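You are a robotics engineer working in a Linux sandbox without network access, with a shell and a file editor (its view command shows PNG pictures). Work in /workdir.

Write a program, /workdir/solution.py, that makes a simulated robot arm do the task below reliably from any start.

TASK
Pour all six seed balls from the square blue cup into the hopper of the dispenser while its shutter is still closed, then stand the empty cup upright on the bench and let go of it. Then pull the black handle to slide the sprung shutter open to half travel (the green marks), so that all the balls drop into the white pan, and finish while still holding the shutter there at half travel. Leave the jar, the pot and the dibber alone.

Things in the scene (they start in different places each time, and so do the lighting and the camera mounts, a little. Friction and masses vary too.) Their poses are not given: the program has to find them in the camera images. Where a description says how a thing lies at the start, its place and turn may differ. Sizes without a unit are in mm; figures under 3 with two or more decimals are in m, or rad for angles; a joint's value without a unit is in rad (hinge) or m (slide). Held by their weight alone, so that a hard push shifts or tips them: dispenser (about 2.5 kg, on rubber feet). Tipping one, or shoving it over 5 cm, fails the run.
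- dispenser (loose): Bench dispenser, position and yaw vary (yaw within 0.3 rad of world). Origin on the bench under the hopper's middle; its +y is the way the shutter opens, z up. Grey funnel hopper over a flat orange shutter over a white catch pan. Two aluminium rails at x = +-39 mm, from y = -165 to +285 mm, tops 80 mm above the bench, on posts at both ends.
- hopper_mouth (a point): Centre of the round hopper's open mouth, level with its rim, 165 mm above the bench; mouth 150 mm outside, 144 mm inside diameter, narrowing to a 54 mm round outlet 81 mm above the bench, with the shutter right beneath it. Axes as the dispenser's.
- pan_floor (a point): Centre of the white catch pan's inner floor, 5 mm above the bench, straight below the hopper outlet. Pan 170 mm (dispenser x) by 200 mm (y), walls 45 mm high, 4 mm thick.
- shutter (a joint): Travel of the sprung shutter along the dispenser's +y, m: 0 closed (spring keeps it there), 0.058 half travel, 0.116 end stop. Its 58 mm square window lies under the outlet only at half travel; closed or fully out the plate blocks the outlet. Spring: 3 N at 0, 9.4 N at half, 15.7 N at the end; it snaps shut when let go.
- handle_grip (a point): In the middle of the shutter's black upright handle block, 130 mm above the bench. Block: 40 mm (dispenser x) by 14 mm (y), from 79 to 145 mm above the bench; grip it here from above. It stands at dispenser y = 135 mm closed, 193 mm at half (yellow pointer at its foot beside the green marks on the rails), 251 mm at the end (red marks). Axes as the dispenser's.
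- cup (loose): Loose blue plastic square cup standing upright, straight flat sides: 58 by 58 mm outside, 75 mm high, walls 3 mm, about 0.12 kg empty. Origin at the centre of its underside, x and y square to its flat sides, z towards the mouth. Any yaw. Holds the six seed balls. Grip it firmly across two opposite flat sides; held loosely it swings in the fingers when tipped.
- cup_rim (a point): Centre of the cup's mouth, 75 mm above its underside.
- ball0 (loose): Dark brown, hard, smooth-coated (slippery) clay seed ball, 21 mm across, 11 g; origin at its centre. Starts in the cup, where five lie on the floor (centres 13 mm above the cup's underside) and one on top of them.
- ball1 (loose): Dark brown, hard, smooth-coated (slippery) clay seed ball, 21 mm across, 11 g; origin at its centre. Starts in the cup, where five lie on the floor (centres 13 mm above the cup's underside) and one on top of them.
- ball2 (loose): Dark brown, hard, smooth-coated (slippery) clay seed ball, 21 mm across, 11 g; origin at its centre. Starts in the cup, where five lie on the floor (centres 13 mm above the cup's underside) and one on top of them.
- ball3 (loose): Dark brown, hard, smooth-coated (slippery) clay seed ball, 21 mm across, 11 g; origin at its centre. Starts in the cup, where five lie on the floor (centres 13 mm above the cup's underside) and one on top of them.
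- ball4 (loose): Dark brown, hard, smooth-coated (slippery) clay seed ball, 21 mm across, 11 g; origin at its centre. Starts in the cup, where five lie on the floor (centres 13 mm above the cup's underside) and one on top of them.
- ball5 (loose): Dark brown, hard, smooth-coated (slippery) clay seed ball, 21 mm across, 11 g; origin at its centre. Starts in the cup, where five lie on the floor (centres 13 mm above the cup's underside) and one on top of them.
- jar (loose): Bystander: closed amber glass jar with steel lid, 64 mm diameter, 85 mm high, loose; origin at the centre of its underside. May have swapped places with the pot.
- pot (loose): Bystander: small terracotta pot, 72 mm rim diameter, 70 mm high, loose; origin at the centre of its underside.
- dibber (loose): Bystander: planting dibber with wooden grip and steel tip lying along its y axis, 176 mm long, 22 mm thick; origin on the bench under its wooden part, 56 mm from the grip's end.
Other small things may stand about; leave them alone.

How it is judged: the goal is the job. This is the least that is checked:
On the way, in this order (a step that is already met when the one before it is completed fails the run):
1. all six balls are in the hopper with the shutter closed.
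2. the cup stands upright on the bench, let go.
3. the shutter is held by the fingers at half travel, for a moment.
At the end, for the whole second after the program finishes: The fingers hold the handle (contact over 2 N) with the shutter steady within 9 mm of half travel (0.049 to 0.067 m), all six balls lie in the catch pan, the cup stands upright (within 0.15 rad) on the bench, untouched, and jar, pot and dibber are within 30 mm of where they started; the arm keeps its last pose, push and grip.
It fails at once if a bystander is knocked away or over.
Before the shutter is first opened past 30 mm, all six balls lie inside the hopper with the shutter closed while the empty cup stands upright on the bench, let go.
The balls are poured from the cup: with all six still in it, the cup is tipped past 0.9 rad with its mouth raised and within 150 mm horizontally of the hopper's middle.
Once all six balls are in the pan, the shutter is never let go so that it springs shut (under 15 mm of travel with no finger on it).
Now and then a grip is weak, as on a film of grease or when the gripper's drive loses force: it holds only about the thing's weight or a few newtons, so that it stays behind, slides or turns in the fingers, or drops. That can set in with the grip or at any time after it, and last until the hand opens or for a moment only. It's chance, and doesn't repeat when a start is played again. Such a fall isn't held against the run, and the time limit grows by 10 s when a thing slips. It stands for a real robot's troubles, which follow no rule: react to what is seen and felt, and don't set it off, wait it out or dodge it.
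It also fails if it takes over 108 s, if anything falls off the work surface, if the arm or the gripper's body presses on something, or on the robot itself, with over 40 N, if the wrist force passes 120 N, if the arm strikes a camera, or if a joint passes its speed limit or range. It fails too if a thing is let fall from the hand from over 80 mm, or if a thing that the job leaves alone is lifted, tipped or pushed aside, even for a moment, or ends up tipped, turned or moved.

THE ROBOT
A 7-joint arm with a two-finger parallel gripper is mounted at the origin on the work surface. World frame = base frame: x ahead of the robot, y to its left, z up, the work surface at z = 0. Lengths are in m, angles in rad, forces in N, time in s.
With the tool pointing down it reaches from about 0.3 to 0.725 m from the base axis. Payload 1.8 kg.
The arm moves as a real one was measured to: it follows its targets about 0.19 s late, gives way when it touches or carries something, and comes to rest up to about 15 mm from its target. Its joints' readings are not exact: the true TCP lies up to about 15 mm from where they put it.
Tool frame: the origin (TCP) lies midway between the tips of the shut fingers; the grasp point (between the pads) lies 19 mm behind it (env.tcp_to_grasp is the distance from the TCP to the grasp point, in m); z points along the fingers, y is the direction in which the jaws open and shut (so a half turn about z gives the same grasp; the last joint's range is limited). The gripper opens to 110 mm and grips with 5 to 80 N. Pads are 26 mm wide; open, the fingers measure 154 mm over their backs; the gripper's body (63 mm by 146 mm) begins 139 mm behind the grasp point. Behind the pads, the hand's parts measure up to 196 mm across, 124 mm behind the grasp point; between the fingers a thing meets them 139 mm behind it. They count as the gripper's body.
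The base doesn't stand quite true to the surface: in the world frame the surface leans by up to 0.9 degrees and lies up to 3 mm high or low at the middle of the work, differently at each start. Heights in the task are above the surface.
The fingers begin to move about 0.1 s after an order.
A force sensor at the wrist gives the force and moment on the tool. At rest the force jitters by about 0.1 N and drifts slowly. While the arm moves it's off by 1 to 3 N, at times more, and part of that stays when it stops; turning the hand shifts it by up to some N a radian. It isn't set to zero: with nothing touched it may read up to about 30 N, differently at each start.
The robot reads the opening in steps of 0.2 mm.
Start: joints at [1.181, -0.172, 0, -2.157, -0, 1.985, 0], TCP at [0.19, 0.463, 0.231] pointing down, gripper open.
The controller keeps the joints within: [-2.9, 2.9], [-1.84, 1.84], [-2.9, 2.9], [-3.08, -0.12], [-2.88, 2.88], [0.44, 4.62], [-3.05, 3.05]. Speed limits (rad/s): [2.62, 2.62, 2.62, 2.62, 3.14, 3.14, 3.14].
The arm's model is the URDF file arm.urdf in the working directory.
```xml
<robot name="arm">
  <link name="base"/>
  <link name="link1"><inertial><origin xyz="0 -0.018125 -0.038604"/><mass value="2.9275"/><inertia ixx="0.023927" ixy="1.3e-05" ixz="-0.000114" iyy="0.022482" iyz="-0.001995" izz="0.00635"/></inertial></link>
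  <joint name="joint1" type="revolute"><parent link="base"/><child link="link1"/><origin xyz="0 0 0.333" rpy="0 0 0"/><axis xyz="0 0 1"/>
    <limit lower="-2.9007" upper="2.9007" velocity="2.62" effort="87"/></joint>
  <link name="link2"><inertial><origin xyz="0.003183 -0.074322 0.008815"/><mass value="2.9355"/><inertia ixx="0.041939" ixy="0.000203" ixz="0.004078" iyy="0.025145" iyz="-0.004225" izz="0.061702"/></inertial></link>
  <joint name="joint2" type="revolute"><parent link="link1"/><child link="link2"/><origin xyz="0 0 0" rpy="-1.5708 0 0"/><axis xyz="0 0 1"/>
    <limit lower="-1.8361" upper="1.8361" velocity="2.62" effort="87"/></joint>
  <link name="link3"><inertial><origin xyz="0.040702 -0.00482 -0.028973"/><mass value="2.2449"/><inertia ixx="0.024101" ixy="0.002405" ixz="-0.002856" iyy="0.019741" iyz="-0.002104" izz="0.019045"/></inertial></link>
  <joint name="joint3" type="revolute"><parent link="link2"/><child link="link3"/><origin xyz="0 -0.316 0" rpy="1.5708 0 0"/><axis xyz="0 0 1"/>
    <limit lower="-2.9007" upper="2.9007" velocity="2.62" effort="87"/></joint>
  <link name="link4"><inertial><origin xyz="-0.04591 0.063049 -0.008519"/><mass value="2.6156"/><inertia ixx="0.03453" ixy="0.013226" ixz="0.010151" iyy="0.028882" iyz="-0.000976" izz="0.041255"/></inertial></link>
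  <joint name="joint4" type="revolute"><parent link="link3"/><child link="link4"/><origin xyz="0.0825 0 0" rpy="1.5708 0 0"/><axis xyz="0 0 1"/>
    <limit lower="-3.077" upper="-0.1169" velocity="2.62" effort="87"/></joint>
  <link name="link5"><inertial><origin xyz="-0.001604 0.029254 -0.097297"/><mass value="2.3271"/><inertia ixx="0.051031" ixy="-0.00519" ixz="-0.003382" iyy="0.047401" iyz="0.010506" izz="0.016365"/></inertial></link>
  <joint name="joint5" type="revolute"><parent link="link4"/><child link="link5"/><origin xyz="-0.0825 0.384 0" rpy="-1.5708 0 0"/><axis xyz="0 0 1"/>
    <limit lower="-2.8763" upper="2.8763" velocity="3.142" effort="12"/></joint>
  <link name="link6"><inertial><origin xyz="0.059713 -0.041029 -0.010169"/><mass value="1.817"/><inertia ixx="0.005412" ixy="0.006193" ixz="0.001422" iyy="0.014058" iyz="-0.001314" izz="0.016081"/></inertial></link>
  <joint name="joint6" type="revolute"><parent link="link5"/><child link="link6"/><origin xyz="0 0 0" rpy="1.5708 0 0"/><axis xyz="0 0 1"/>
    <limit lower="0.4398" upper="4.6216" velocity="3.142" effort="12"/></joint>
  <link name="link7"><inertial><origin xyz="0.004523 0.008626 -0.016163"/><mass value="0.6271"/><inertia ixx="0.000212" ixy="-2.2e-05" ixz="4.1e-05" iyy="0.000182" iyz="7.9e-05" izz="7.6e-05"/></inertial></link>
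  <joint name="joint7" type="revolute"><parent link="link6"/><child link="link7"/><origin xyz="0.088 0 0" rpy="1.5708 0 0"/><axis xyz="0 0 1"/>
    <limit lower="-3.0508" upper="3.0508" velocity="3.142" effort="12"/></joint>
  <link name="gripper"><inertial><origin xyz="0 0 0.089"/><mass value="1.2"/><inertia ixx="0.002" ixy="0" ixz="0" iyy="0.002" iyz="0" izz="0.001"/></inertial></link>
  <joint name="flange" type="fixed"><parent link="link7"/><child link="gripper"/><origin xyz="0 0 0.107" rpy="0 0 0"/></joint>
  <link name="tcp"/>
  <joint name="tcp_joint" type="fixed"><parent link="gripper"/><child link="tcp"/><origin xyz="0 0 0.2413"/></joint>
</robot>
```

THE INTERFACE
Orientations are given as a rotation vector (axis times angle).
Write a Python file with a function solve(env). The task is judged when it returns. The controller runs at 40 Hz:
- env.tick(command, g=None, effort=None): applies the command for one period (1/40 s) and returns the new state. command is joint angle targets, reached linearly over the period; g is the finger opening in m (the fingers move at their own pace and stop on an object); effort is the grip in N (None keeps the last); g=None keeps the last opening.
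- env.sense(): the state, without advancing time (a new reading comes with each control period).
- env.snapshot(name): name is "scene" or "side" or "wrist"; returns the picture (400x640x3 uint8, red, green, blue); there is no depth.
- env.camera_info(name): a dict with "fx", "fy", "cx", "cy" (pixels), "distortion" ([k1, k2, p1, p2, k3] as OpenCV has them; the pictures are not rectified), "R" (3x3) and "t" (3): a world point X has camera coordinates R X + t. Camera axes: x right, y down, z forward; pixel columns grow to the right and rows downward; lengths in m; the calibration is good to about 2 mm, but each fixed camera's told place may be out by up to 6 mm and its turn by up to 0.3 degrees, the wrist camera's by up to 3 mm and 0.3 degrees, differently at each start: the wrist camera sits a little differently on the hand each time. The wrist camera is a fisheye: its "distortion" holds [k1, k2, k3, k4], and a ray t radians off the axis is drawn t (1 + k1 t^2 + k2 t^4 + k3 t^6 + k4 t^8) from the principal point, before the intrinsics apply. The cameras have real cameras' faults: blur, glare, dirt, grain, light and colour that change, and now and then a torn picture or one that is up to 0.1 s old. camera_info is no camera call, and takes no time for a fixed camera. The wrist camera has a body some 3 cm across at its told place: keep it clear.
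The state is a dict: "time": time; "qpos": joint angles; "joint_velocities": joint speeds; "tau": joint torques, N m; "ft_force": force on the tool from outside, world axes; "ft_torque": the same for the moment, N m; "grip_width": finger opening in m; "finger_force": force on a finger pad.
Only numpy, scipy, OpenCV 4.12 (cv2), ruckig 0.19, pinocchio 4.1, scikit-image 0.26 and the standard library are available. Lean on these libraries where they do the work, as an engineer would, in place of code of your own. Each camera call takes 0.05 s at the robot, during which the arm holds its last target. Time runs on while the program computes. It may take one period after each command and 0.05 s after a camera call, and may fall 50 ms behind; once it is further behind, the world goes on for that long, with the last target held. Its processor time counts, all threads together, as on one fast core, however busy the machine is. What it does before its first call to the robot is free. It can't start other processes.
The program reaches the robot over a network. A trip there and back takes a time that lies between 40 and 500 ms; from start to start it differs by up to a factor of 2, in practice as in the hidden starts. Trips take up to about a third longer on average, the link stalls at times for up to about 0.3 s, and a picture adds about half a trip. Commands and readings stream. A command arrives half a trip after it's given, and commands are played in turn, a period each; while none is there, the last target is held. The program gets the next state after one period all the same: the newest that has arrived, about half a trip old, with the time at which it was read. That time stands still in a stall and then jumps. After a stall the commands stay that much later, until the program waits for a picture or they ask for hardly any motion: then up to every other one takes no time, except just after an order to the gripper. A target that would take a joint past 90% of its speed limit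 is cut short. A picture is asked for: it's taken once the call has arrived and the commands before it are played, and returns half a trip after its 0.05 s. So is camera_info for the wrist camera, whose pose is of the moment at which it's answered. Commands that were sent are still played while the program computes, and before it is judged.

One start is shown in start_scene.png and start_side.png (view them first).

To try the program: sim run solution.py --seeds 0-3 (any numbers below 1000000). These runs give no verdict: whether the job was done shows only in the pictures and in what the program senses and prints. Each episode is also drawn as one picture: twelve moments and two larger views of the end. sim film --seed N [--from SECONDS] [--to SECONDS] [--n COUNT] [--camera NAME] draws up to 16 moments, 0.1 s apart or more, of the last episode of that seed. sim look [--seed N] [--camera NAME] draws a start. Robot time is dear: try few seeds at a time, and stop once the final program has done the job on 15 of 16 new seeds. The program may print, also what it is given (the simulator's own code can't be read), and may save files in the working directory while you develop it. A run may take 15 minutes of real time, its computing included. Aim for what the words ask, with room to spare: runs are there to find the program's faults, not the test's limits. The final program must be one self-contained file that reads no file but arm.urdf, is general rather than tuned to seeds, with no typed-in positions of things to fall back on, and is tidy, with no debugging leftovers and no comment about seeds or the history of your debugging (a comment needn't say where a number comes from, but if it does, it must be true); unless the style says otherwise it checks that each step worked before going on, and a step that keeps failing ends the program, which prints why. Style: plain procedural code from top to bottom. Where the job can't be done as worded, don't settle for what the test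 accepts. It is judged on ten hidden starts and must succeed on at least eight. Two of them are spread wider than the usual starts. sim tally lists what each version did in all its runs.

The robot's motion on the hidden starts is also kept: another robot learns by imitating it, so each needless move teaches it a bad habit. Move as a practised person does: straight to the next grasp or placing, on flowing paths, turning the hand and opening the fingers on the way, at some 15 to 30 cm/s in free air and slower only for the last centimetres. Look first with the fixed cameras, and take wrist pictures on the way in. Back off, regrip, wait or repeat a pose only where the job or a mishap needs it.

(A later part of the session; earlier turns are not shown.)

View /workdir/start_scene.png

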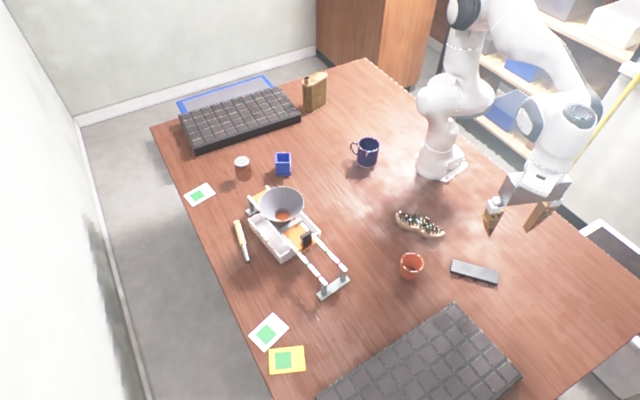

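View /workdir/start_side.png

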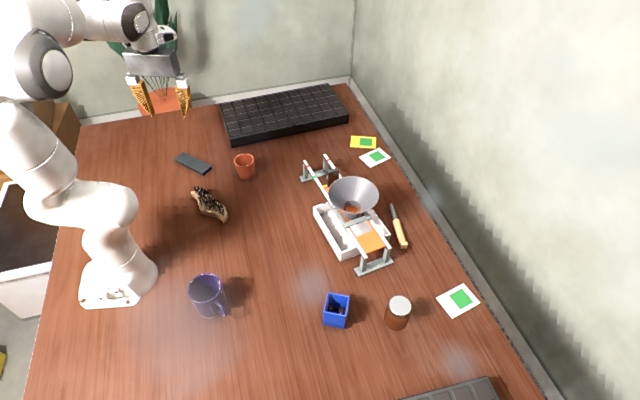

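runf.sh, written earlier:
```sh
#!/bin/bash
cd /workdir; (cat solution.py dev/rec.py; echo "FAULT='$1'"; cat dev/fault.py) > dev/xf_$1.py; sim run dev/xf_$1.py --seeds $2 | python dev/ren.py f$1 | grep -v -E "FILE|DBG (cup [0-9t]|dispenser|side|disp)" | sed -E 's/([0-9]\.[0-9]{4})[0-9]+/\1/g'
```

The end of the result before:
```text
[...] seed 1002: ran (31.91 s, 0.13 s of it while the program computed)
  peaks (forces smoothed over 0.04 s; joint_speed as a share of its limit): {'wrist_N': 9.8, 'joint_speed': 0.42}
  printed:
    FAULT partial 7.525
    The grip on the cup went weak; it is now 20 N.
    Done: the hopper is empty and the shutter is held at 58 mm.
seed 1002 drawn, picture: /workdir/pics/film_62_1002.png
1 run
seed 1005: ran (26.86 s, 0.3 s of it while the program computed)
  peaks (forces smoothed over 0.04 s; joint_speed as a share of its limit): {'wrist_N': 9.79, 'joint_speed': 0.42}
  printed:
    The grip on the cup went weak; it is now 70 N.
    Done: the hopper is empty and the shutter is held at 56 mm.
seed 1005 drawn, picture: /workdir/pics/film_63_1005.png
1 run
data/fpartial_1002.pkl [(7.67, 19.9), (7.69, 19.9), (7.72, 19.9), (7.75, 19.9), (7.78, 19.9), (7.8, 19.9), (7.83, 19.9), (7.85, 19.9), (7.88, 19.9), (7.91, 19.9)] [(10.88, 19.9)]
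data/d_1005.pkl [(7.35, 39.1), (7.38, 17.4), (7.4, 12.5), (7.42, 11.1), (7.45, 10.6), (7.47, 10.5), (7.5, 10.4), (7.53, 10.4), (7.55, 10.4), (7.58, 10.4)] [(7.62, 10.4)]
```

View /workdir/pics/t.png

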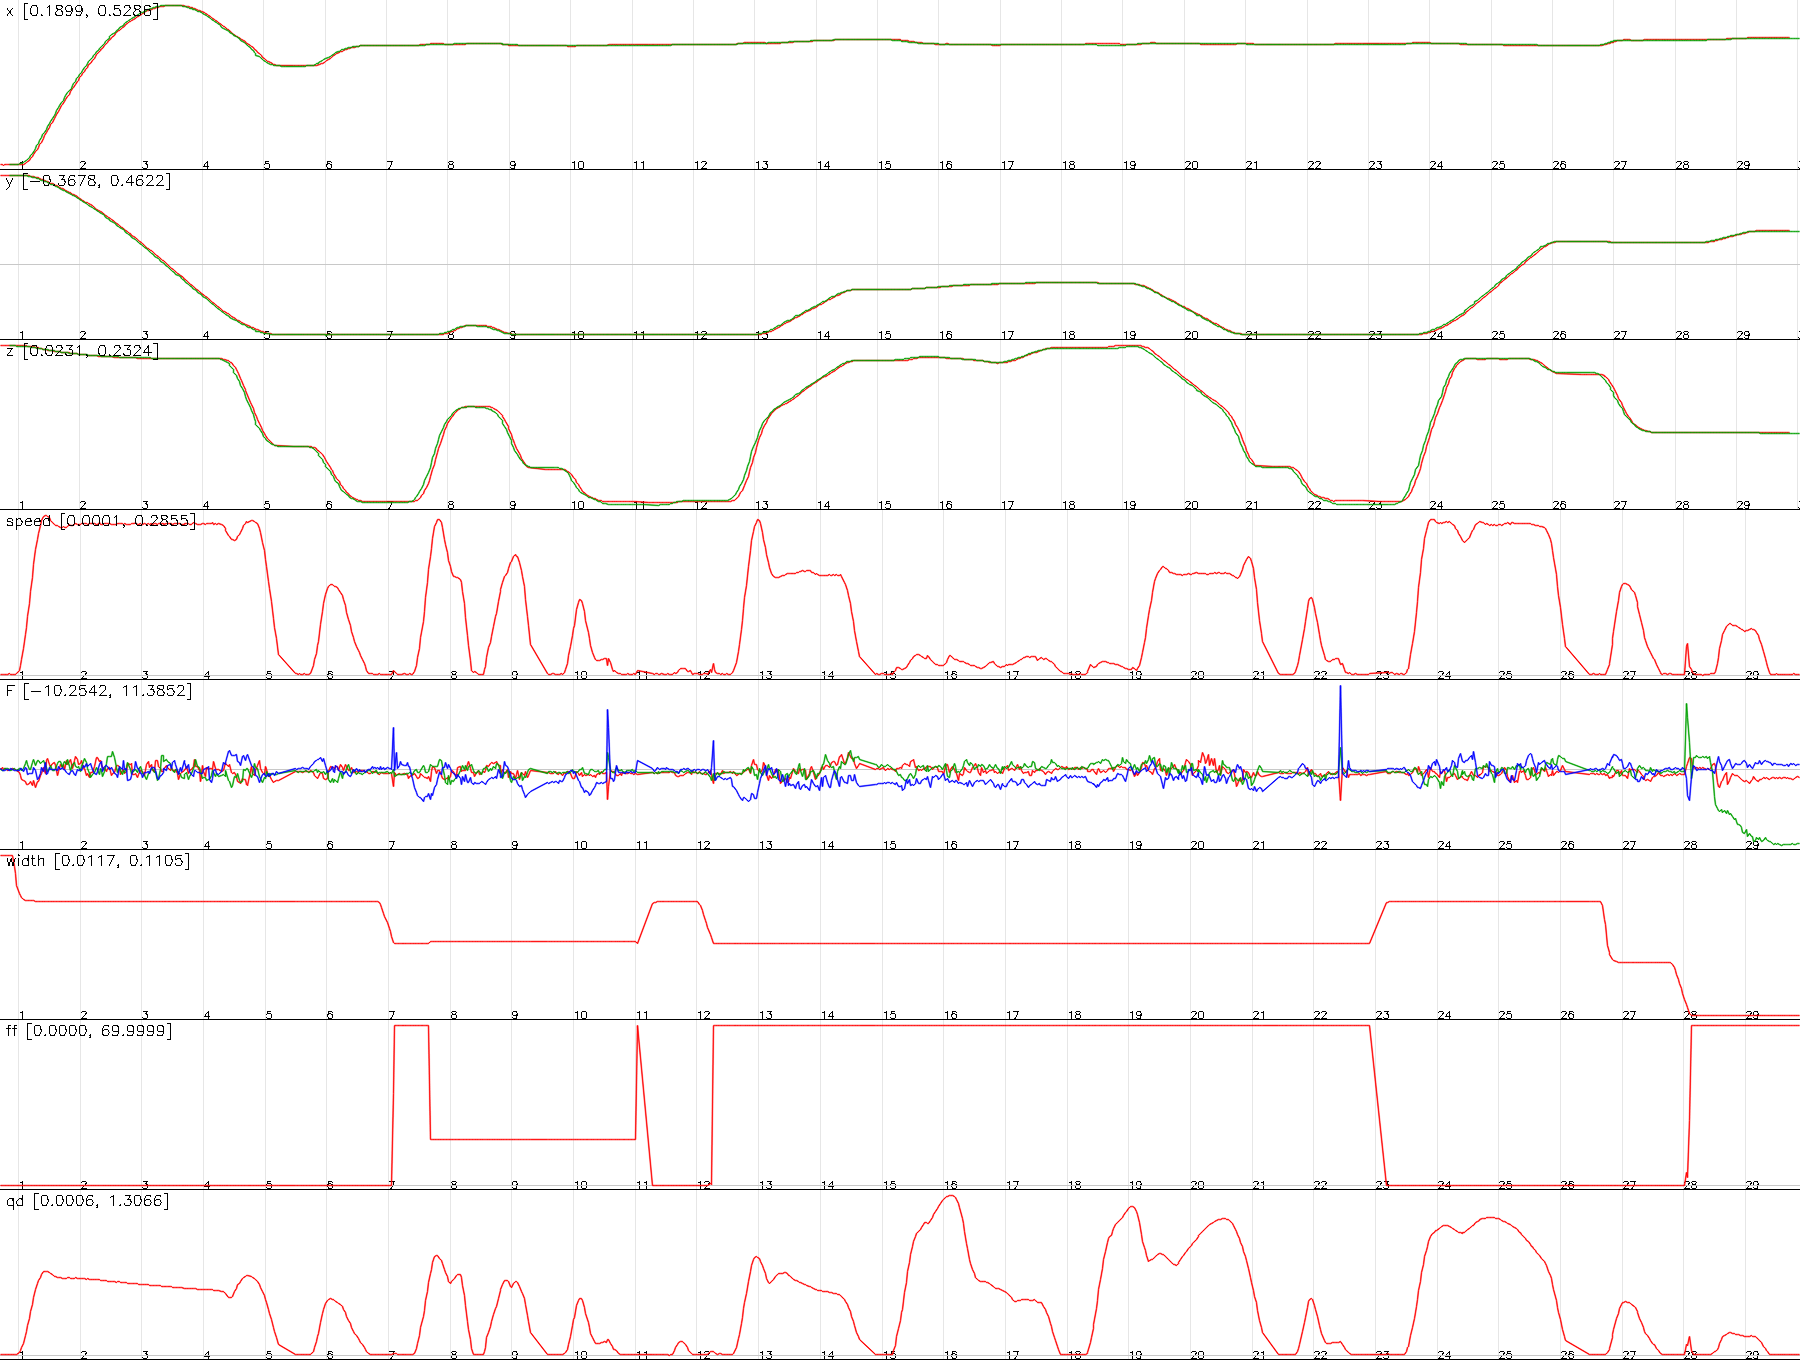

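```bash
cd /workdir; dev/runf.sh drop 25; md5sum solution.py; sim run solution.py --seeds 2000-2007 | grep -v drawn
```

```text
seed 25: ran (42.7 s, 0.51 s of it while the program computed)
  peaks (forces smoothed over 0.04 s; joint_speed as a share of its limit): {'wrist_N': 10.0, 'joint_speed': 0.42}
  printed:
    FAULT drop 8.1
    The grip on the cup went weak; it is now 0 N.
    The wrist camera does not show the cup.
    Done: the hopper is empty and the shutter is held at 60 mm.
seed 25 drawn, picture: /workdir/pics/film_64_25.png
1 run
c24d6b0ccfa3610a413e183165a931d9  solution.py
seed 2000: ran (26.96 s, 0.26 s of it while the program computed)
  peaks (forces smoothed over 0.04 s; joint_speed as a share of its limit): {'wrist_N': 9.76, 'joint_speed': 0.42}
  printed:
    Done: the hopper is empty and the shutter is held at 57 mm.
seed 2001: ran (31.08 s, 0.3 s of it while the program computed)
  peaks (forces smoothed over 0.04 s; joint_speed as a share of its limit): {'wrist_N': 9.99, 'joint_speed': 0.36}
  printed:
    Done: the hopper is empty and the shutter is held at 56 mm.
seed 2002: ran (26.35 s, 0.17 s of it while the program computed)
  peaks (forces smoothed over 0.04 s; joint_speed as a share of its limit): {'wrist_N': 9.87, 'joint_speed': 0.43}
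  printed:
    Done: the hopper is empty and the shutter is held at 56 mm.
seed 2003: ran (26.17 s, 0.08 s of it while the program computed)
  peaks (forces smoothed over 0.04 s; joint_speed as a share of its limit): {'wrist_N': 9.89, 'joint_speed': 0.41}
  printed:
    Done: the hopper is empty and the shutter is held at 58 mm.
seed 2004: ran (28.4 s, 0.2 s of it while the program computed)
  peaks (forces smoothed over 0.04 s; joint_speed as a share of its limit): {'wrist_N': 9.98, 'joint_speed': 0.43}
  printed:
    Done: the hopper is empty and the shutter is held at 59 mm.
seed 2005: ran (28.04 s, 0.18 s of it while the program computed)
  peaks (forces smoothed over 0.04 s; joint_speed as a share of its limit): {'wrist_N': 9.35, 'joint_speed': 0.42}
  printed:
    Done: the hopper is empty and the shutter is held at 55 mm.
seed 2006: ran (28.49 s, 0.42 s of it while the program computed)
  peaks (forces smoothed over 0.04 s; joint_speed as a share of its limit): {'wrist_N': 9.66, 'joint_speed': 0.42}
  printed:
    Done: the hopper is empty and the shutter is held at 61 mm.
seed 2007: ran (26.68 s, 0.24 s of it while the program computed)
  peaks (forces smoothed over 0.04 s; joint_speed as a share of its limit): {'wrist_N': 9.12, 'joint_speed': 0.42}
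  printed:
    Done: the hopper is empty and the shutter is held at 56 mm.
8 run
```

```bash
cd /workdir; sim run solution.py --seeds 2008-2015 | grep -v drawn; python - <<'E'
import cv2,glob,numpy as np
for part in (0,1):
    t=[]
    for s in range(2000+8*part,2008+8*part):
        im=cv2.imread(glob.glob(f'pics/film_*_{s}.png')[0])[675:]
        im=cv2.resize(im,None,fx=0.8,fy=0.8,interpolation=cv2.INTER_AREA);cv2.putText(im,str(s),(120,20),0,0.7,(0,255,255),2);t.append(im)
    cv2.imwrite(f'pics/end{part}.png',np.vstack([np.hstack(t[i:i+2]) for i in range(0,8,2)]))
E
```

View /workdir/pics/end0.png

View /workdir/pics/end1.png

```text
seed 2008: ran (28.66 s, 0.28 s of it while the program computed)
  peaks (forces smoothed over 0.04 s; joint_speed as a share of its limit): {'wrist_N': 9.89, 'joint_speed': 0.43}
  printed:
    Done: the hopper is empty and the shutter is held at 60 mm.
seed 2009: ran (27.22 s, 0.2 s of it while the program computed)
  peaks (forces smoothed over 0.04 s; joint_speed as a share of its limit): {'wrist_N': 9.84, 'joint_speed': 0.42}
  printed:
    Done: the hopper is empty and the shutter is held at 58 mm.
seed 2010: ran (27.67 s, 0.15 s of it while the program computed)
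  peaks (forces smoothed over 0.04 s; joint_speed as a share of its limit): {'wrist_N': 9.6, 'joint_speed': 0.37}
  printed:
    Done: the hopper is empty and the shutter is held at 57 mm.
seed 2011: ran (26.63 s, 0.19 s of it while the program computed)
  peaks (forces smoothed over 0.04 s; joint_speed as a share of its limit): {'wrist_N': 9.77, 'joint_speed': 0.42}
  printed:
    Done: the hopper is empty and the shutter is held at 57 mm.
seed 2012: ran (27.21 s, 0.12 s of it while the program computed)
  peaks (forces smoothed over 0.04 s; joint_speed as a share of its limit): {'wrist_N': 9.78, 'joint_speed': 0.38}
  printed:
    Done: the hopper is empty and the shutter is held at 57 mm.
seed 2013: ran (27.98 s, 0.17 s of it while the program computed)
  peaks (forces smoothed over 0.04 s; joint_speed as a share of its limit): {'wrist_N': 9.14, 'joint_speed': 0.39}
  printed:
    Done: the hopper is empty and the shutter is held at 56 mm.
seed 2014: ran (25.57 s, 0.19 s of it while the program computed)
  peaks (forces smoothed over 0.04 s; joint_speed as a share of its limit): {'wrist_N': 9.75, 'joint_speed': 0.42}
  printed:
    Done: the hopper is empty and the shutter is held at 57 mm.
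seed 2015: ran (27.52 s, 0.51 s of it while the program computed)
  peaks (forces smoothed over 0.04 s; joint_speed as a share of its limit): {'wrist_N': 9.82, 'joint_speed': 0.41}
  printed:
    Done: the hopper is empty and the shutter is held at 59 mm.
8 run
```

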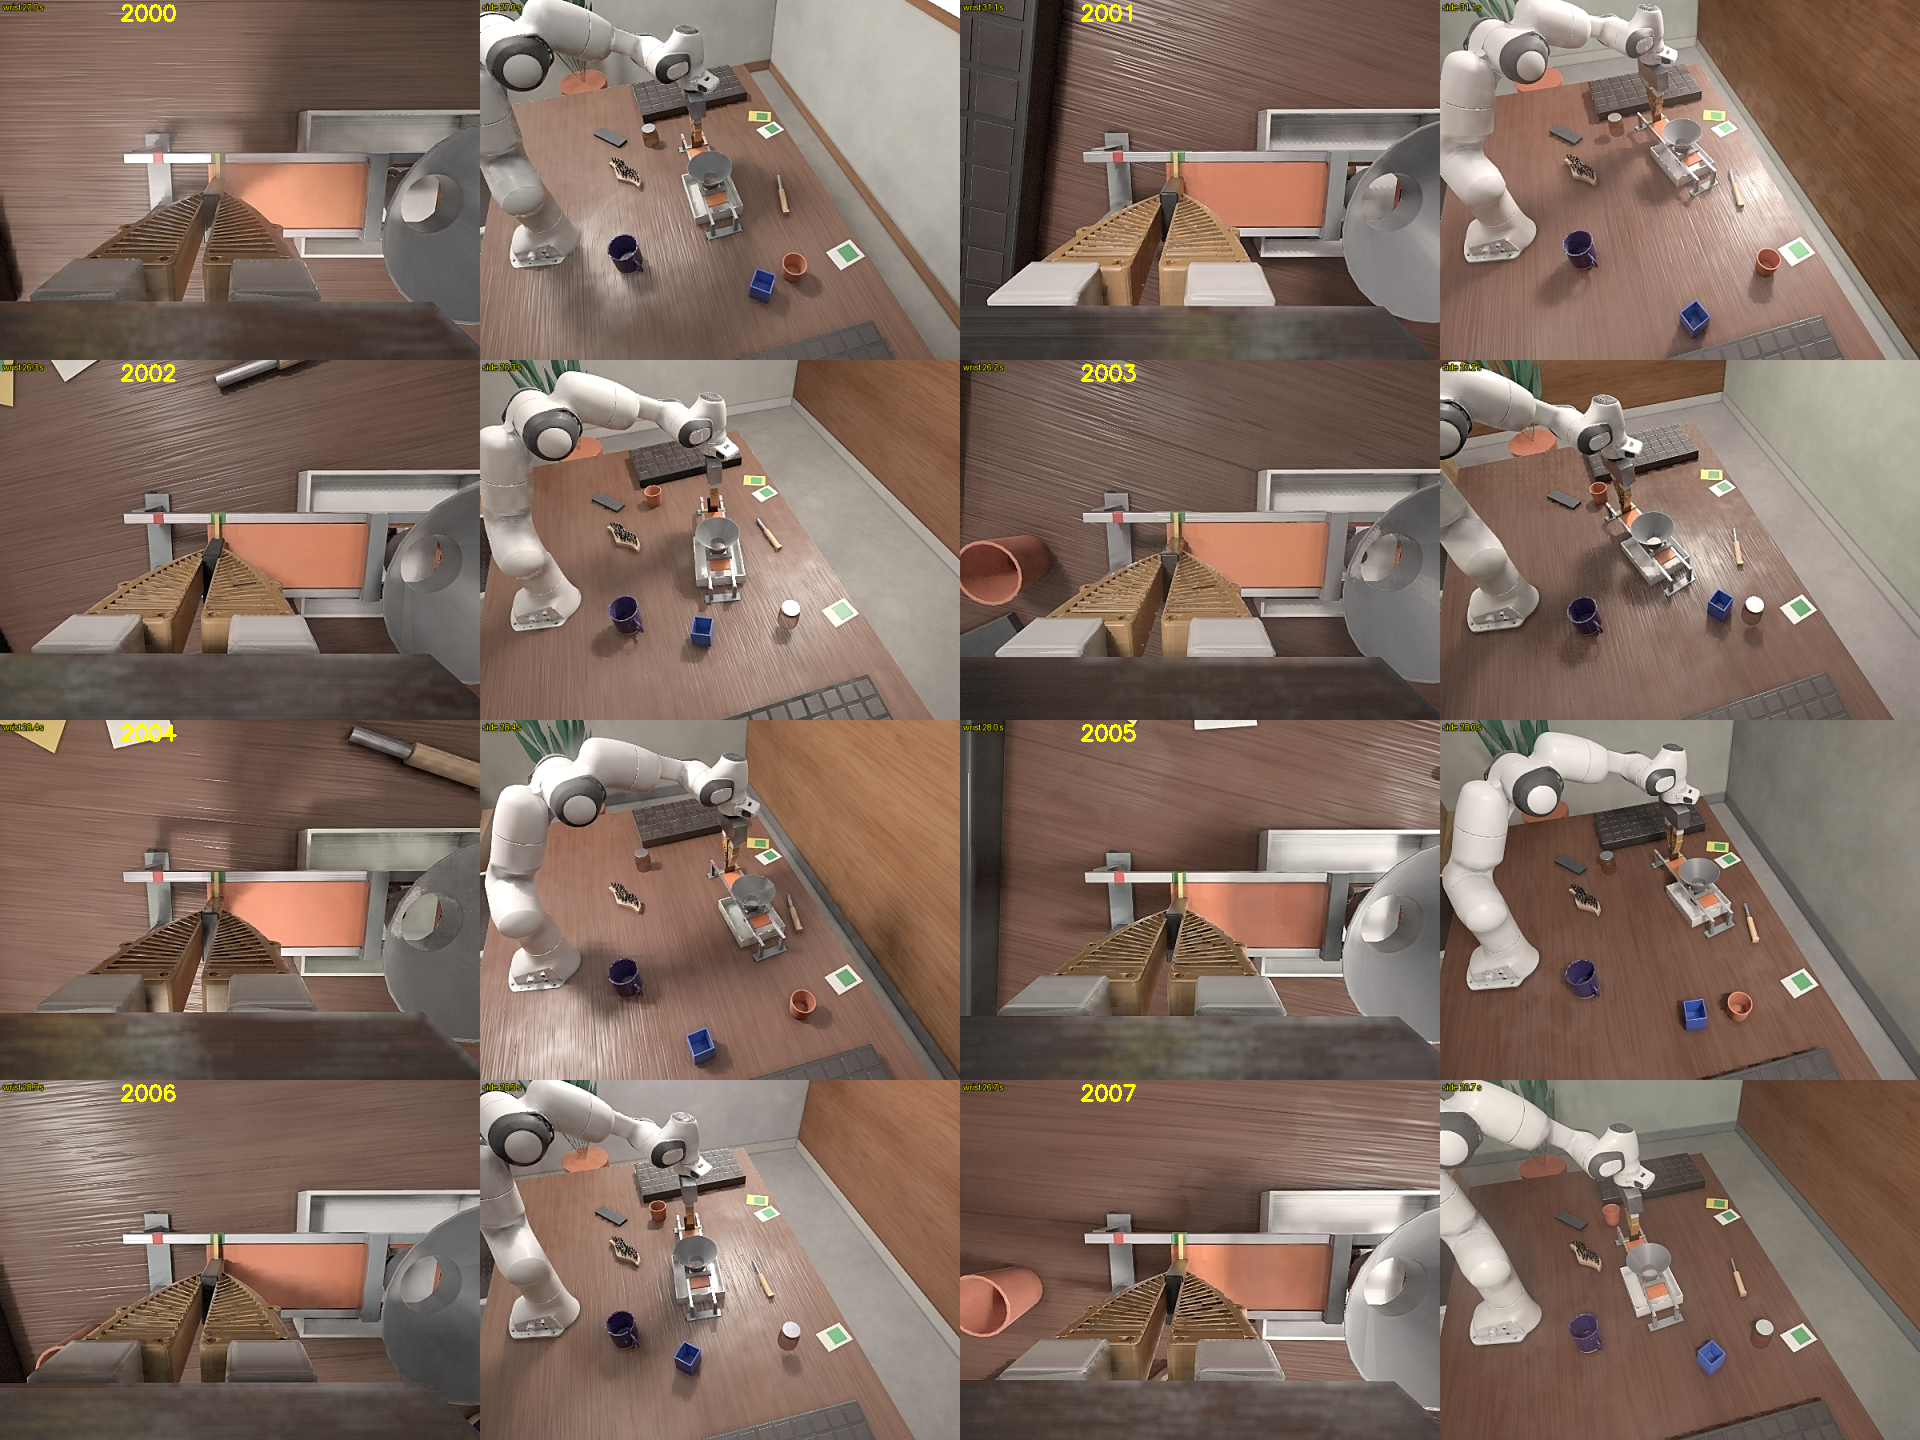

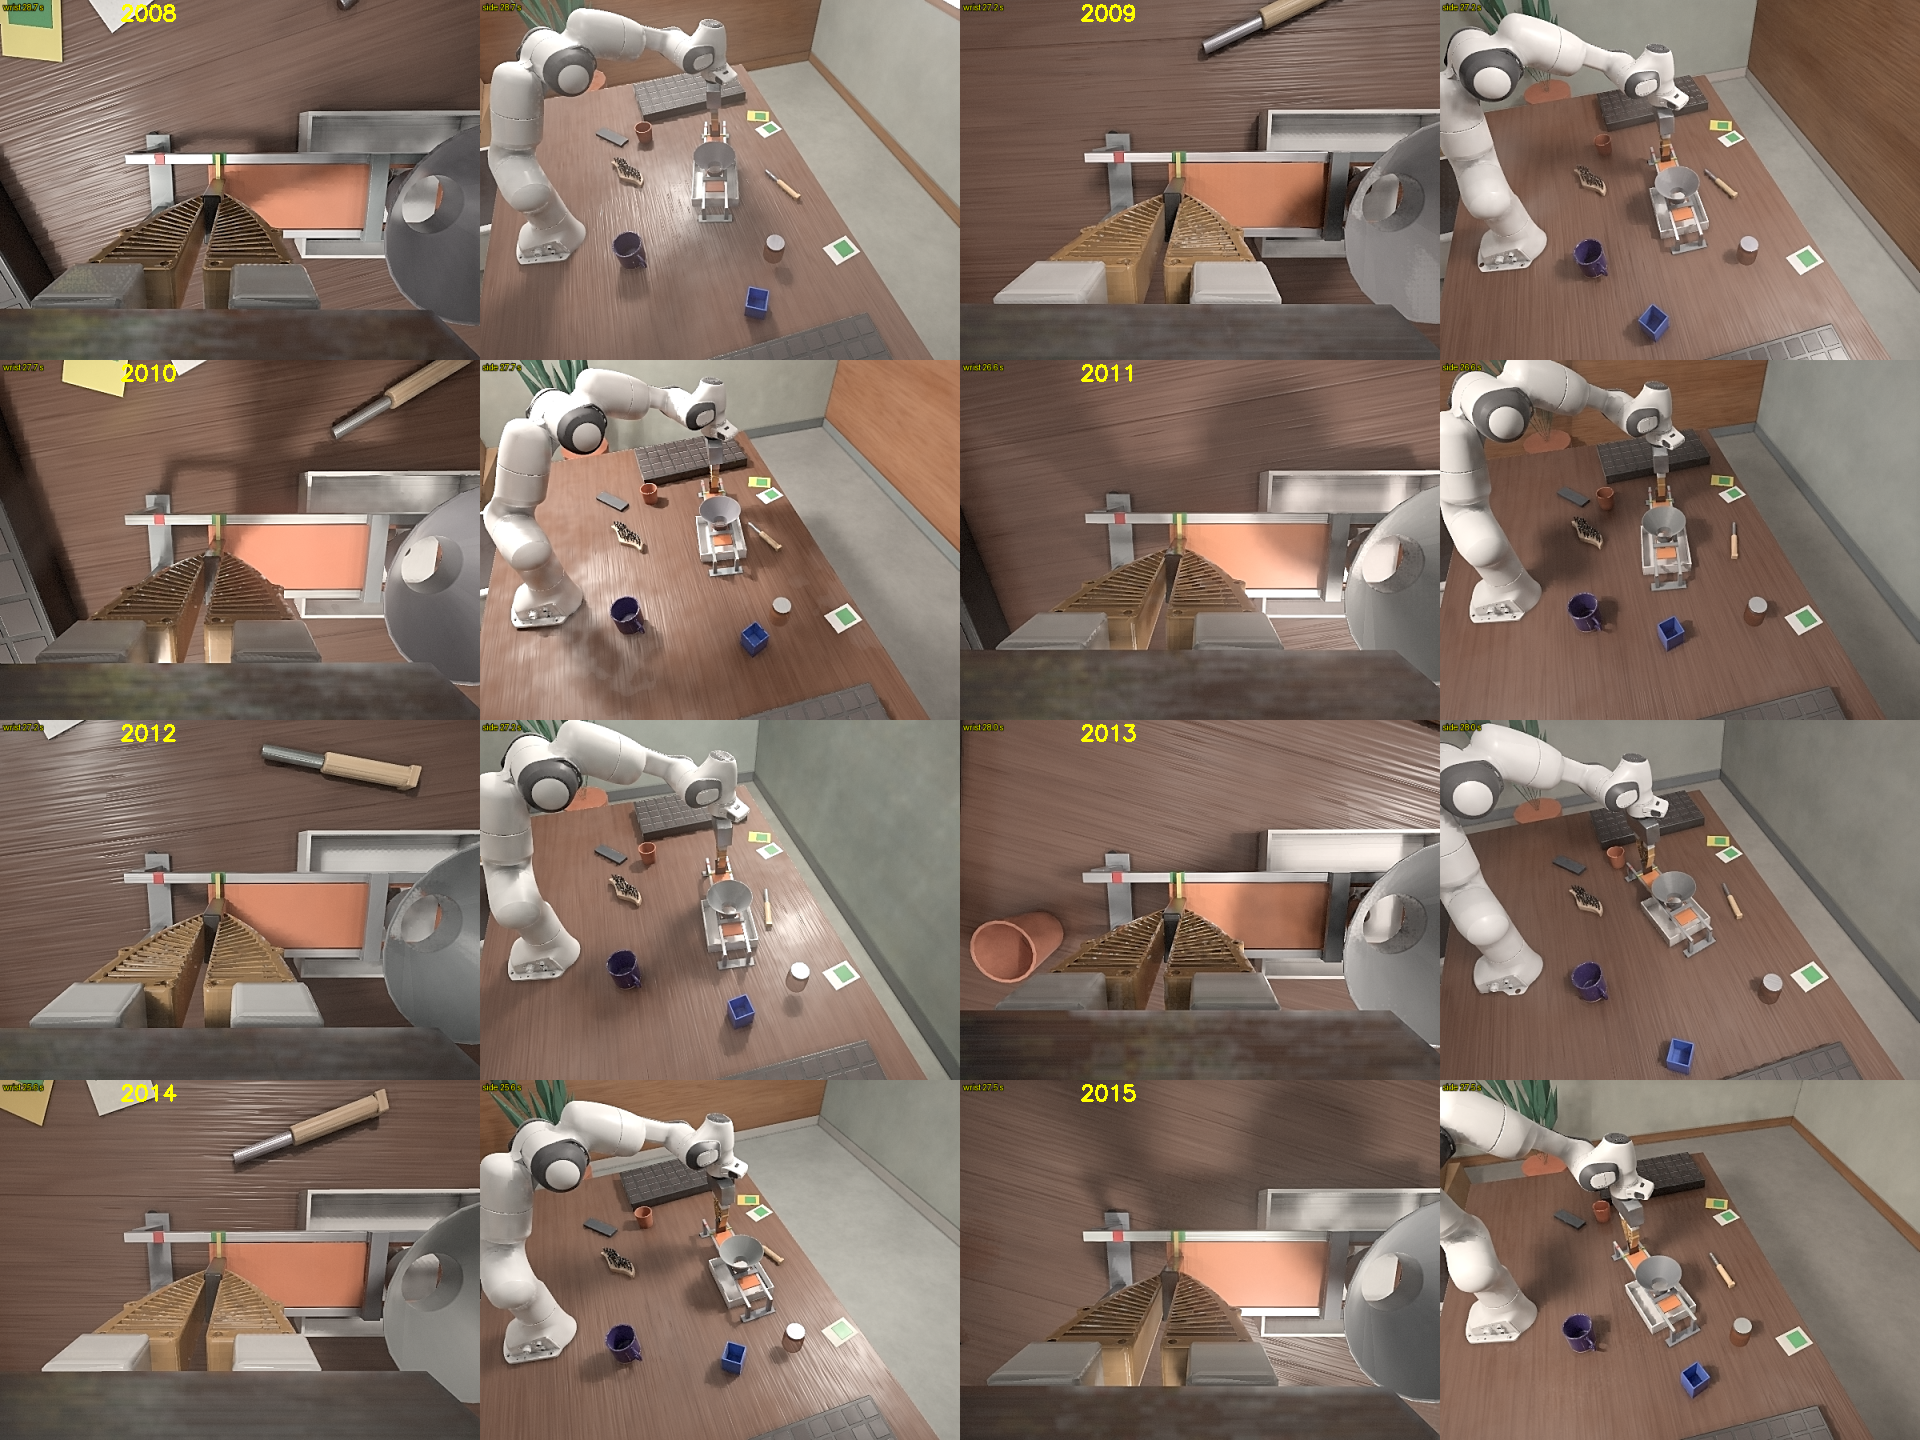

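```bash
cd /workdir && md5sum solution.py && wc -l solution.py && sim tally | tail -30
```

```text
c24d6b0ccfa3610a413e183165a931d9  solution.py
951 solution.py
versions 1-7: 38 runs
version 8, dev/xf_handle.py: 1 runs, on seeds 10; peak wrist force 10 N, highest fall 51 mm, largest shift of a thing to be left alone 0 mm
version 9, dev/xf_slide.py: 1 runs, on seeds 11; peak wrist force 9 N, highest fall 68 mm, largest shift of a thing to be left alone 0 mm
version 10, dev/xf_drop.py: 1 runs, on seeds 12; peak wrist force 10 N, highest fall 82 mm, largest shift of a thing to be left alone 0 mm
version 11, dev/xf_turn.py: 1 runs, on seeds 13; peak wrist force 10 N, highest fall 60 mm, largest shift of a thing to be left alone 0 mm
version 12, dev/x.py: 8 runs, on seeds 14-21; peak wrist force 10 N, highest fall 82 mm, largest shift of a thing to be left alone 0 mm
version 13, dev/xi.py: 2 runs, on seeds 22-23; peak wrist force 10 N, highest fall 76 mm, largest shift of a thing to be left alone 0 mm
version 14, dev/xf_partial.py: 1 runs, on seeds 24; peak wrist force 10 N, highest fall 77 mm, largest shift of a thing to be left alone 0 mm
version 15, solution.py: 8 runs, on seeds 1000-1007; peak wrist force 10 N, highest fall 81 mm, largest shift of a thing to be left alone 0 mm
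version 16, dev/xf_partial.py: 1 runs, on seeds 1002; peak wrist force 10 N, highest fall 84 mm, largest shift of a thing to be left alone 0 mm
version 17, dev/x.py: 1 runs, on seeds 1005; peak wrist force 10 N, highest fall 75 mm, largest shift of a thing to be left alone 0 mm
version 18, dev/xf_drop.py: 1 runs, on seeds 25; peak wrist force 10 N, highest fall 95 mm, largest shift of a thing to be left alone 0 mm
version 19, solution.py as it stands: 16 runs, on seeds 2000-2015; peak wrist force 10 N, highest fall 86 mm, largest shift of a thing to be left alone 0 mm
```

```bash
cd /workdir && sim tally; echo ----; sim --help 2>&1 | head -40; echo ----; sim tally --help 2>&1 | head -20; echo ----; ls -lt . dev data pics | head -120; grep -rIl "fall" --include=*.log --include=*.txt . 2>/dev/null | head
```

```bash
cd /workdir && sed -n 1,480p solution.py
```

```bash
cd /workdir && sed -n 480,951p solution.py
```

```text
versions 1-7: 38 runs
version 8, dev/xf_handle.py: 1 runs, on seeds 10; peak wrist force 10 N, highest fall 51 mm, largest shift of a thing to be left alone 0 mm
version 9, dev/xf_slide.py: 1 runs, on seeds 11; peak wrist force 9 N, highest fall 68 mm, largest shift of a thing to be left alone 0 mm
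version 10, dev/xf_drop.py: 1 runs, on seeds 12; peak wrist force 10 N, highest fall 82 mm, largest shift of a thing to be left alone 0 mm
version 11, dev/xf_turn.py: 1 runs, on seeds 13; peak wrist force 10 N, highest fall 60 mm, largest shift of a thing to be left alone 0 mm
version 12, dev/x.py: 8 runs, on seeds 14-21; peak wrist force 10 N, highest fall 82 mm, largest shift of a thing to be left alone 0 mm
version 13, dev/xi.py: 2 runs, on seeds 22-23; peak wrist force 10 N, highest fall 76 mm, largest shift of a thing to be left alone 0 mm
version 14, dev/xf_partial.py: 1 runs, on seeds 24; peak wrist force 10 N, highest fall 77 mm, largest shift of a thing to be left alone 0 mm
version 15, solution.py: 8 runs, on seeds 1000-1007; peak wrist force 10 N, highest fall 81 mm, largest shift of a thing to be left alone 0 mm
version 16, dev/xf_partial.py: 1 runs, on seeds 1002; peak wrist force 10 N, highest fall 84 mm, largest shift of a thing to be left alone 0 mm
version 17, dev/x.py: 1 runs, on seeds 1005; peak wrist force 10 N, highest fall 75 mm, largest shift of a thing to be left alone 0 mm
version 18, dev/xf_drop.py: 1 runs, on seeds 25; peak wrist force 10 N, highest fall 95 mm, largest shift of a thing to be left alone 0 mm
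version 19, solution.py as it stands: 16 runs, on seeds 2000-2015; peak wrist force 10 N, highest fall 86 mm, largest shift of a thing to be left alone 0 mm
----
usage: sim [-h] {run,look,film,tally} ...

positional arguments:
  {run,look,film,tally}

options:
  -h, --help            show this help message and exit
----
usage: sim tally [-h] [program]

positional arguments:
  program

options:
  -h, --help  show this help message and exit
----
pics:
total 136220
-rw-r--r-- 1 agent agent 4282451 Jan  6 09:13 end1.png
-rw-r--r-- 1 agent agent 4368560 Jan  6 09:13 end0.png
-rw-r--r-- 1 agent agent 2084021 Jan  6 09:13 film_80_2015.png
-rw-r--r-- 1 agent agent 2022587 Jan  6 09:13 film_80_2014.png
-rw-r--r-- 1 agent agent 2055148 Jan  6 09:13 film_80_2013.png
-rw-r--r-- 1 agent agent 2075205 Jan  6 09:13 film_80_2012.png
-rw-r--r-- 1 agent agent 2038587 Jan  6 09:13 film_80_2011.png
-rw-r--r-- 1 agent agent 2113681 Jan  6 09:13 film_80_2010.png
-rw-r--r-- 1 agent agent 1988821 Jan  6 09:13 film_80_2009.png
-rw-r--r-- 1 agent agent 2130140 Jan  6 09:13 film_80_2008.png
-rw-r--r-- 1 agent agent 2047228 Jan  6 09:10 film_72_2007.png
-rw-r--r-- 1 agent agent 1997666 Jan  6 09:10 film_72_2006.png
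-rw-r--r-- 1 agent agent 2089367 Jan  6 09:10 film_72_2005.png
-rw-r--r-- 1 agent agent 2141722 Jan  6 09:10 film_72_2004.png
-rw-r--r-- 1 agent agent 2052611 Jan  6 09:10 film_72_2003.png
-rw-r--r-- 1 agent agent 2039639 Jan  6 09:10 film_72_2002.png
-rw-r--r-- 1 agent agent 2177603 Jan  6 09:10 film_72_2001.png
-rw-r--r-- 1 agent agent 2079853 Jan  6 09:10 film_72_2000.png
-rw-r--r-- 1 agent agent 2107510 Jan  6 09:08 film_64_25.png
-rw-r--r-- 1 agent agent  412526 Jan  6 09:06 t.png
-rw-r--r-- 1 agent agent 1990503 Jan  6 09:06 film_63_1005.png
-rw-r--r-- 1 agent agent 2000213 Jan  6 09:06 film_62_1002.png
-rw-r--r-- 1 agent agent 1682697 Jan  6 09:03 part_2_1002.png
-rw-r--r-- 1 agent agent 1897381 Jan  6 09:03 part_1_1005.png
-rw-r--r-- 1 agent agent 2021433 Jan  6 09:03 film_61_1007.png
-rw-r--r-- 1 agent agent 2143184 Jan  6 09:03 film_61_1006.png
-rw-r--r-- 1 agent agent 2008529 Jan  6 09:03 film_61_1005.png
-rw-r--r-- 1 agent agent 2078281 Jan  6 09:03 film_61_1004.png
-rw-r--r-- 1 agent agent 2091723 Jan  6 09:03 film_61_1003.png
-rw-r--r-- 1 agent agent 2053916 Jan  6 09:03 film_61_1002.png
-rw-r--r-- 1 agent agent 2069896 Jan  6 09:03 film_61_1001.png
-rw-r--r-- 1 agent agent 1983596 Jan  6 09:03 film_61_1000.png
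-rw-r--r-- 1 agent agent 2051591 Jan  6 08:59 film_53_24.png
-rw-r--r-- 1 agent agent 1082934 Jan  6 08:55 z.png
-rw-r--r-- 1 agent agent 1946806 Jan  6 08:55 film_52_23.png
-rw-r--r-- 1 agent agent 2038211 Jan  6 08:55 film_52_22.png
-rw-r--r-- 1 agent agent 2007654 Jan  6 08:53 film_50_21.png
-rw-r--r-- 1 agent agent 2013557 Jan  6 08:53 film_50_20.png
-rw-r--r-- 1 agent agent 1989400 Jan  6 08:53 film_50_19.png
-rw-r--r-- 1 agent agent 2014755 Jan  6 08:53 film_50_18.png
-rw-r--r-- 1 agent agent 2045568 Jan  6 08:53 film_50_17.png
-rw-r--r-- 1 agent agent 2038570 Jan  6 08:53 film_50_16.png
-rw-r--r-- 1 agent agent 2015998 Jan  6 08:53 film_50_15.png
-rw-r--r-- 1 agent agent 1959392 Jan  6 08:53 film_50_14.png
-rw-r--r-- 1 agent agent 1968339 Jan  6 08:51 film_42_13.png
-rw-r--r-- 1 agent agent 2062414 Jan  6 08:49 film_41_12.png
-rw-r--r-- 1 agent agent 2106205 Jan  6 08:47 film_40_11.png
-rw-r--r-- 1 agent agent 2008088 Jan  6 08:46 film_39_10.png
-rw-r--r-- 1 agent agent 2100140 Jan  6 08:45 film_38_9.png
-rw-r--r-- 1 agent agent 2157535 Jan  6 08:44 film_37_8.png
-rw-r--r-- 1 agent agent  789362 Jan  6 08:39 part_0_6.png
-rw-r--r-- 1 agent agent 2031878 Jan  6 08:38 film_36_7.png
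-rw-r--r-- 1 agent agent 1875739 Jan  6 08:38 film_36_6.png
-rw-r--r-- 1 agent agent 2163547 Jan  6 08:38 film_36_5.png
-rw-r--r-- 1 agent agent 2069857 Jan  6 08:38 film_36_4.png
-rw-r--r-- 1 agent agent 2040843 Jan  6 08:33 film_32_3.png
-rw-r--r-- 1 agent agent 2077723 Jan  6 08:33 film_32_2.png
-rw-r--r-- 1 agent agent 2138534 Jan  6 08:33 film_32_1.png
-rw-r--r-- 1 agent agent 2039829 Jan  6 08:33 film_32_0.png
-rw-r--r-- 1 agent agent 2089121 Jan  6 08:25 film_28_1.png
-rw-r--r-- 1 agent agent 2042703 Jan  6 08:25 film_28_0.png
-rw-r--r-- 1 agent agent  501009 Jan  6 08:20 look_7.png
-rw-r--r-- 1 agent agent  339031 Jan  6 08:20 look_6.png
-rw-r--r-- 1 agent agent 2996610 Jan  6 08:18 m_side1.png
-rw-r--r-- 1 agent agent 2985474 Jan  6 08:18 m_side0.png
-rw-r--r-- 1 agent agent 2765178 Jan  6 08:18 m_scene1.png
-rw-r--r-- 1 agent agent 2831362 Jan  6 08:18 m_scene0.png
-rw-r--r-- 1 agent agent  368581 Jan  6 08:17 look_5.png
-rw-r--r-- 1 agent agent  268848 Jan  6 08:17 look_4.png
-rw-r--r-- 1 agent agent  277128 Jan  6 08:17 look_3.png
-rw-r--r-- 1 agent agent  299216 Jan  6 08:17 look_2.png
-rw-r--r-- 1 agent agent  415553 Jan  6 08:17 look_1.png

data:
total 294904
-rw-r--r-- 1 agent agent 13178818 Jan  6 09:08 fdrop_25.pkl
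-rw-r--r-- 1 agent agent      369 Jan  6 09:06 d_1005.txt
-rw-r--r-- 1 agent agent  8211587 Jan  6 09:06 d_1005.pkl
-rw-r--r-- 1 agent agent  9877703 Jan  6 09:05 fpartial_1002.pkl
-rw-r--r-- 1 agent agent 11663182 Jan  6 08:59 fpartial_24.pkl
-rw-r--r-- 1 agent agent  9126925 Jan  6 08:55 i_22.pkl
-rw-r--r-- 1 agent agent  8291508 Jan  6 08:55 i_23.pkl
-rw-r--r-- 1 agent agent    17651 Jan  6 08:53 c_14-21.txt
-rw-r--r-- 1 agent agent  8257490 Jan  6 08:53 c_18.pkl
-rw-r--r-- 1 agent agent  8198255 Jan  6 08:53 c_21.pkl
-rw-r--r-- 1 agent agent  8231552 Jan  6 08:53 c_20.pkl
-rw-r--r-- 1 agent agent  8226545 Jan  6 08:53 c_19.pkl
-rw-r--r-- 1 agent agent  8232161 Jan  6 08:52 c_16.pkl
-rw-r--r-- 1 agent agent  8250620 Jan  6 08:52 c_15.pkl
-rw-r--r-- 1 agent agent  8209970 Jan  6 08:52 c_17.pkl
-rw-r--r-- 1 agent agent  8200559 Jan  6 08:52 c_14.pkl
-rw-r--r-- 1 agent agent  8241086 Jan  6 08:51 fturn_13.pkl
-rw-r--r-- 1 agent agent 11601143 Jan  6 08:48 fdrop_12.pkl
-rw-r--r-- 1 agent agent  6660942 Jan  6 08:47 fslide_11.pkl
-rw-r--r-- 1 agent agent  6765469 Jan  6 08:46 fhandle_10.pkl
-rw-r--r-- 1 agent agent 10059515 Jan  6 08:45 ftip_9.pkl
-rw-r--r-- 1 agent agent  8410630 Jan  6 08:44 fstay_8.pkl
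-rw-r--r-- 1 agent agent    10163 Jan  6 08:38 b_4-7.txt
-rw-r--r-- 1 agent agent  6753883 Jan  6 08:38 b_6.pkl
-rw-r--r-- 1 agent agent  6737430 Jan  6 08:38 b_5.pkl
-rw-r--r-- 1 agent agent  6681759 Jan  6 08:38 b_7.pkl
-rw-r--r-- 1 agent agent  6670275 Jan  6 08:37 b_4.pkl
-rw-r--r-- 1 agent agent     9607 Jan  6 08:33 a_0-3.txt
-rw-r--r-- 1 agent agent  8249033 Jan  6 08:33 a_3.pkl
-rw-r--r-- 1 agent agent  6688416 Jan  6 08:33 a_2.pkl
-rw-r--r-- 1 agent agent  6691284 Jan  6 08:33 a_1.pkl
-rw-r--r-- 1 agent agent  6653784 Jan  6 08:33 a_0.pkl
-rw-r--r-- 1 agent agent 15964014 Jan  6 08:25 x1_1.pkl
-rw-r--r-- 1 agent agent 15933045 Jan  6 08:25 x1_0.pkl
-rw-r--r-- 1 agent agent  1537380 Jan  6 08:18 start_23.pkl
-rw-r--r-- 1 agent agent  1537380 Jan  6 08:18 start_21.pkl
-rw-r--r-- 1 agent agent  1537380 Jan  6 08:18 start_22.pkl
-rw-r--r-- 1 agent agent  1537380 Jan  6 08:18 start_20.pkl
-rw-r--r-- 1 agent agent  1537380 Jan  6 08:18 start_19.pkl
-rw-r--r-- 1 agent agent  1537380 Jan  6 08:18 start_18.pkl
-rw-r--r-- 1 agent agent  1537380 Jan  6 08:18 start_17.pkl
-rw-r--r-- 1 agent agent  1537380 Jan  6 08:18 start_16.pkl
-rw-r--r-- 1 agent agent  1537380 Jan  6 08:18 start_15.pkl
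```

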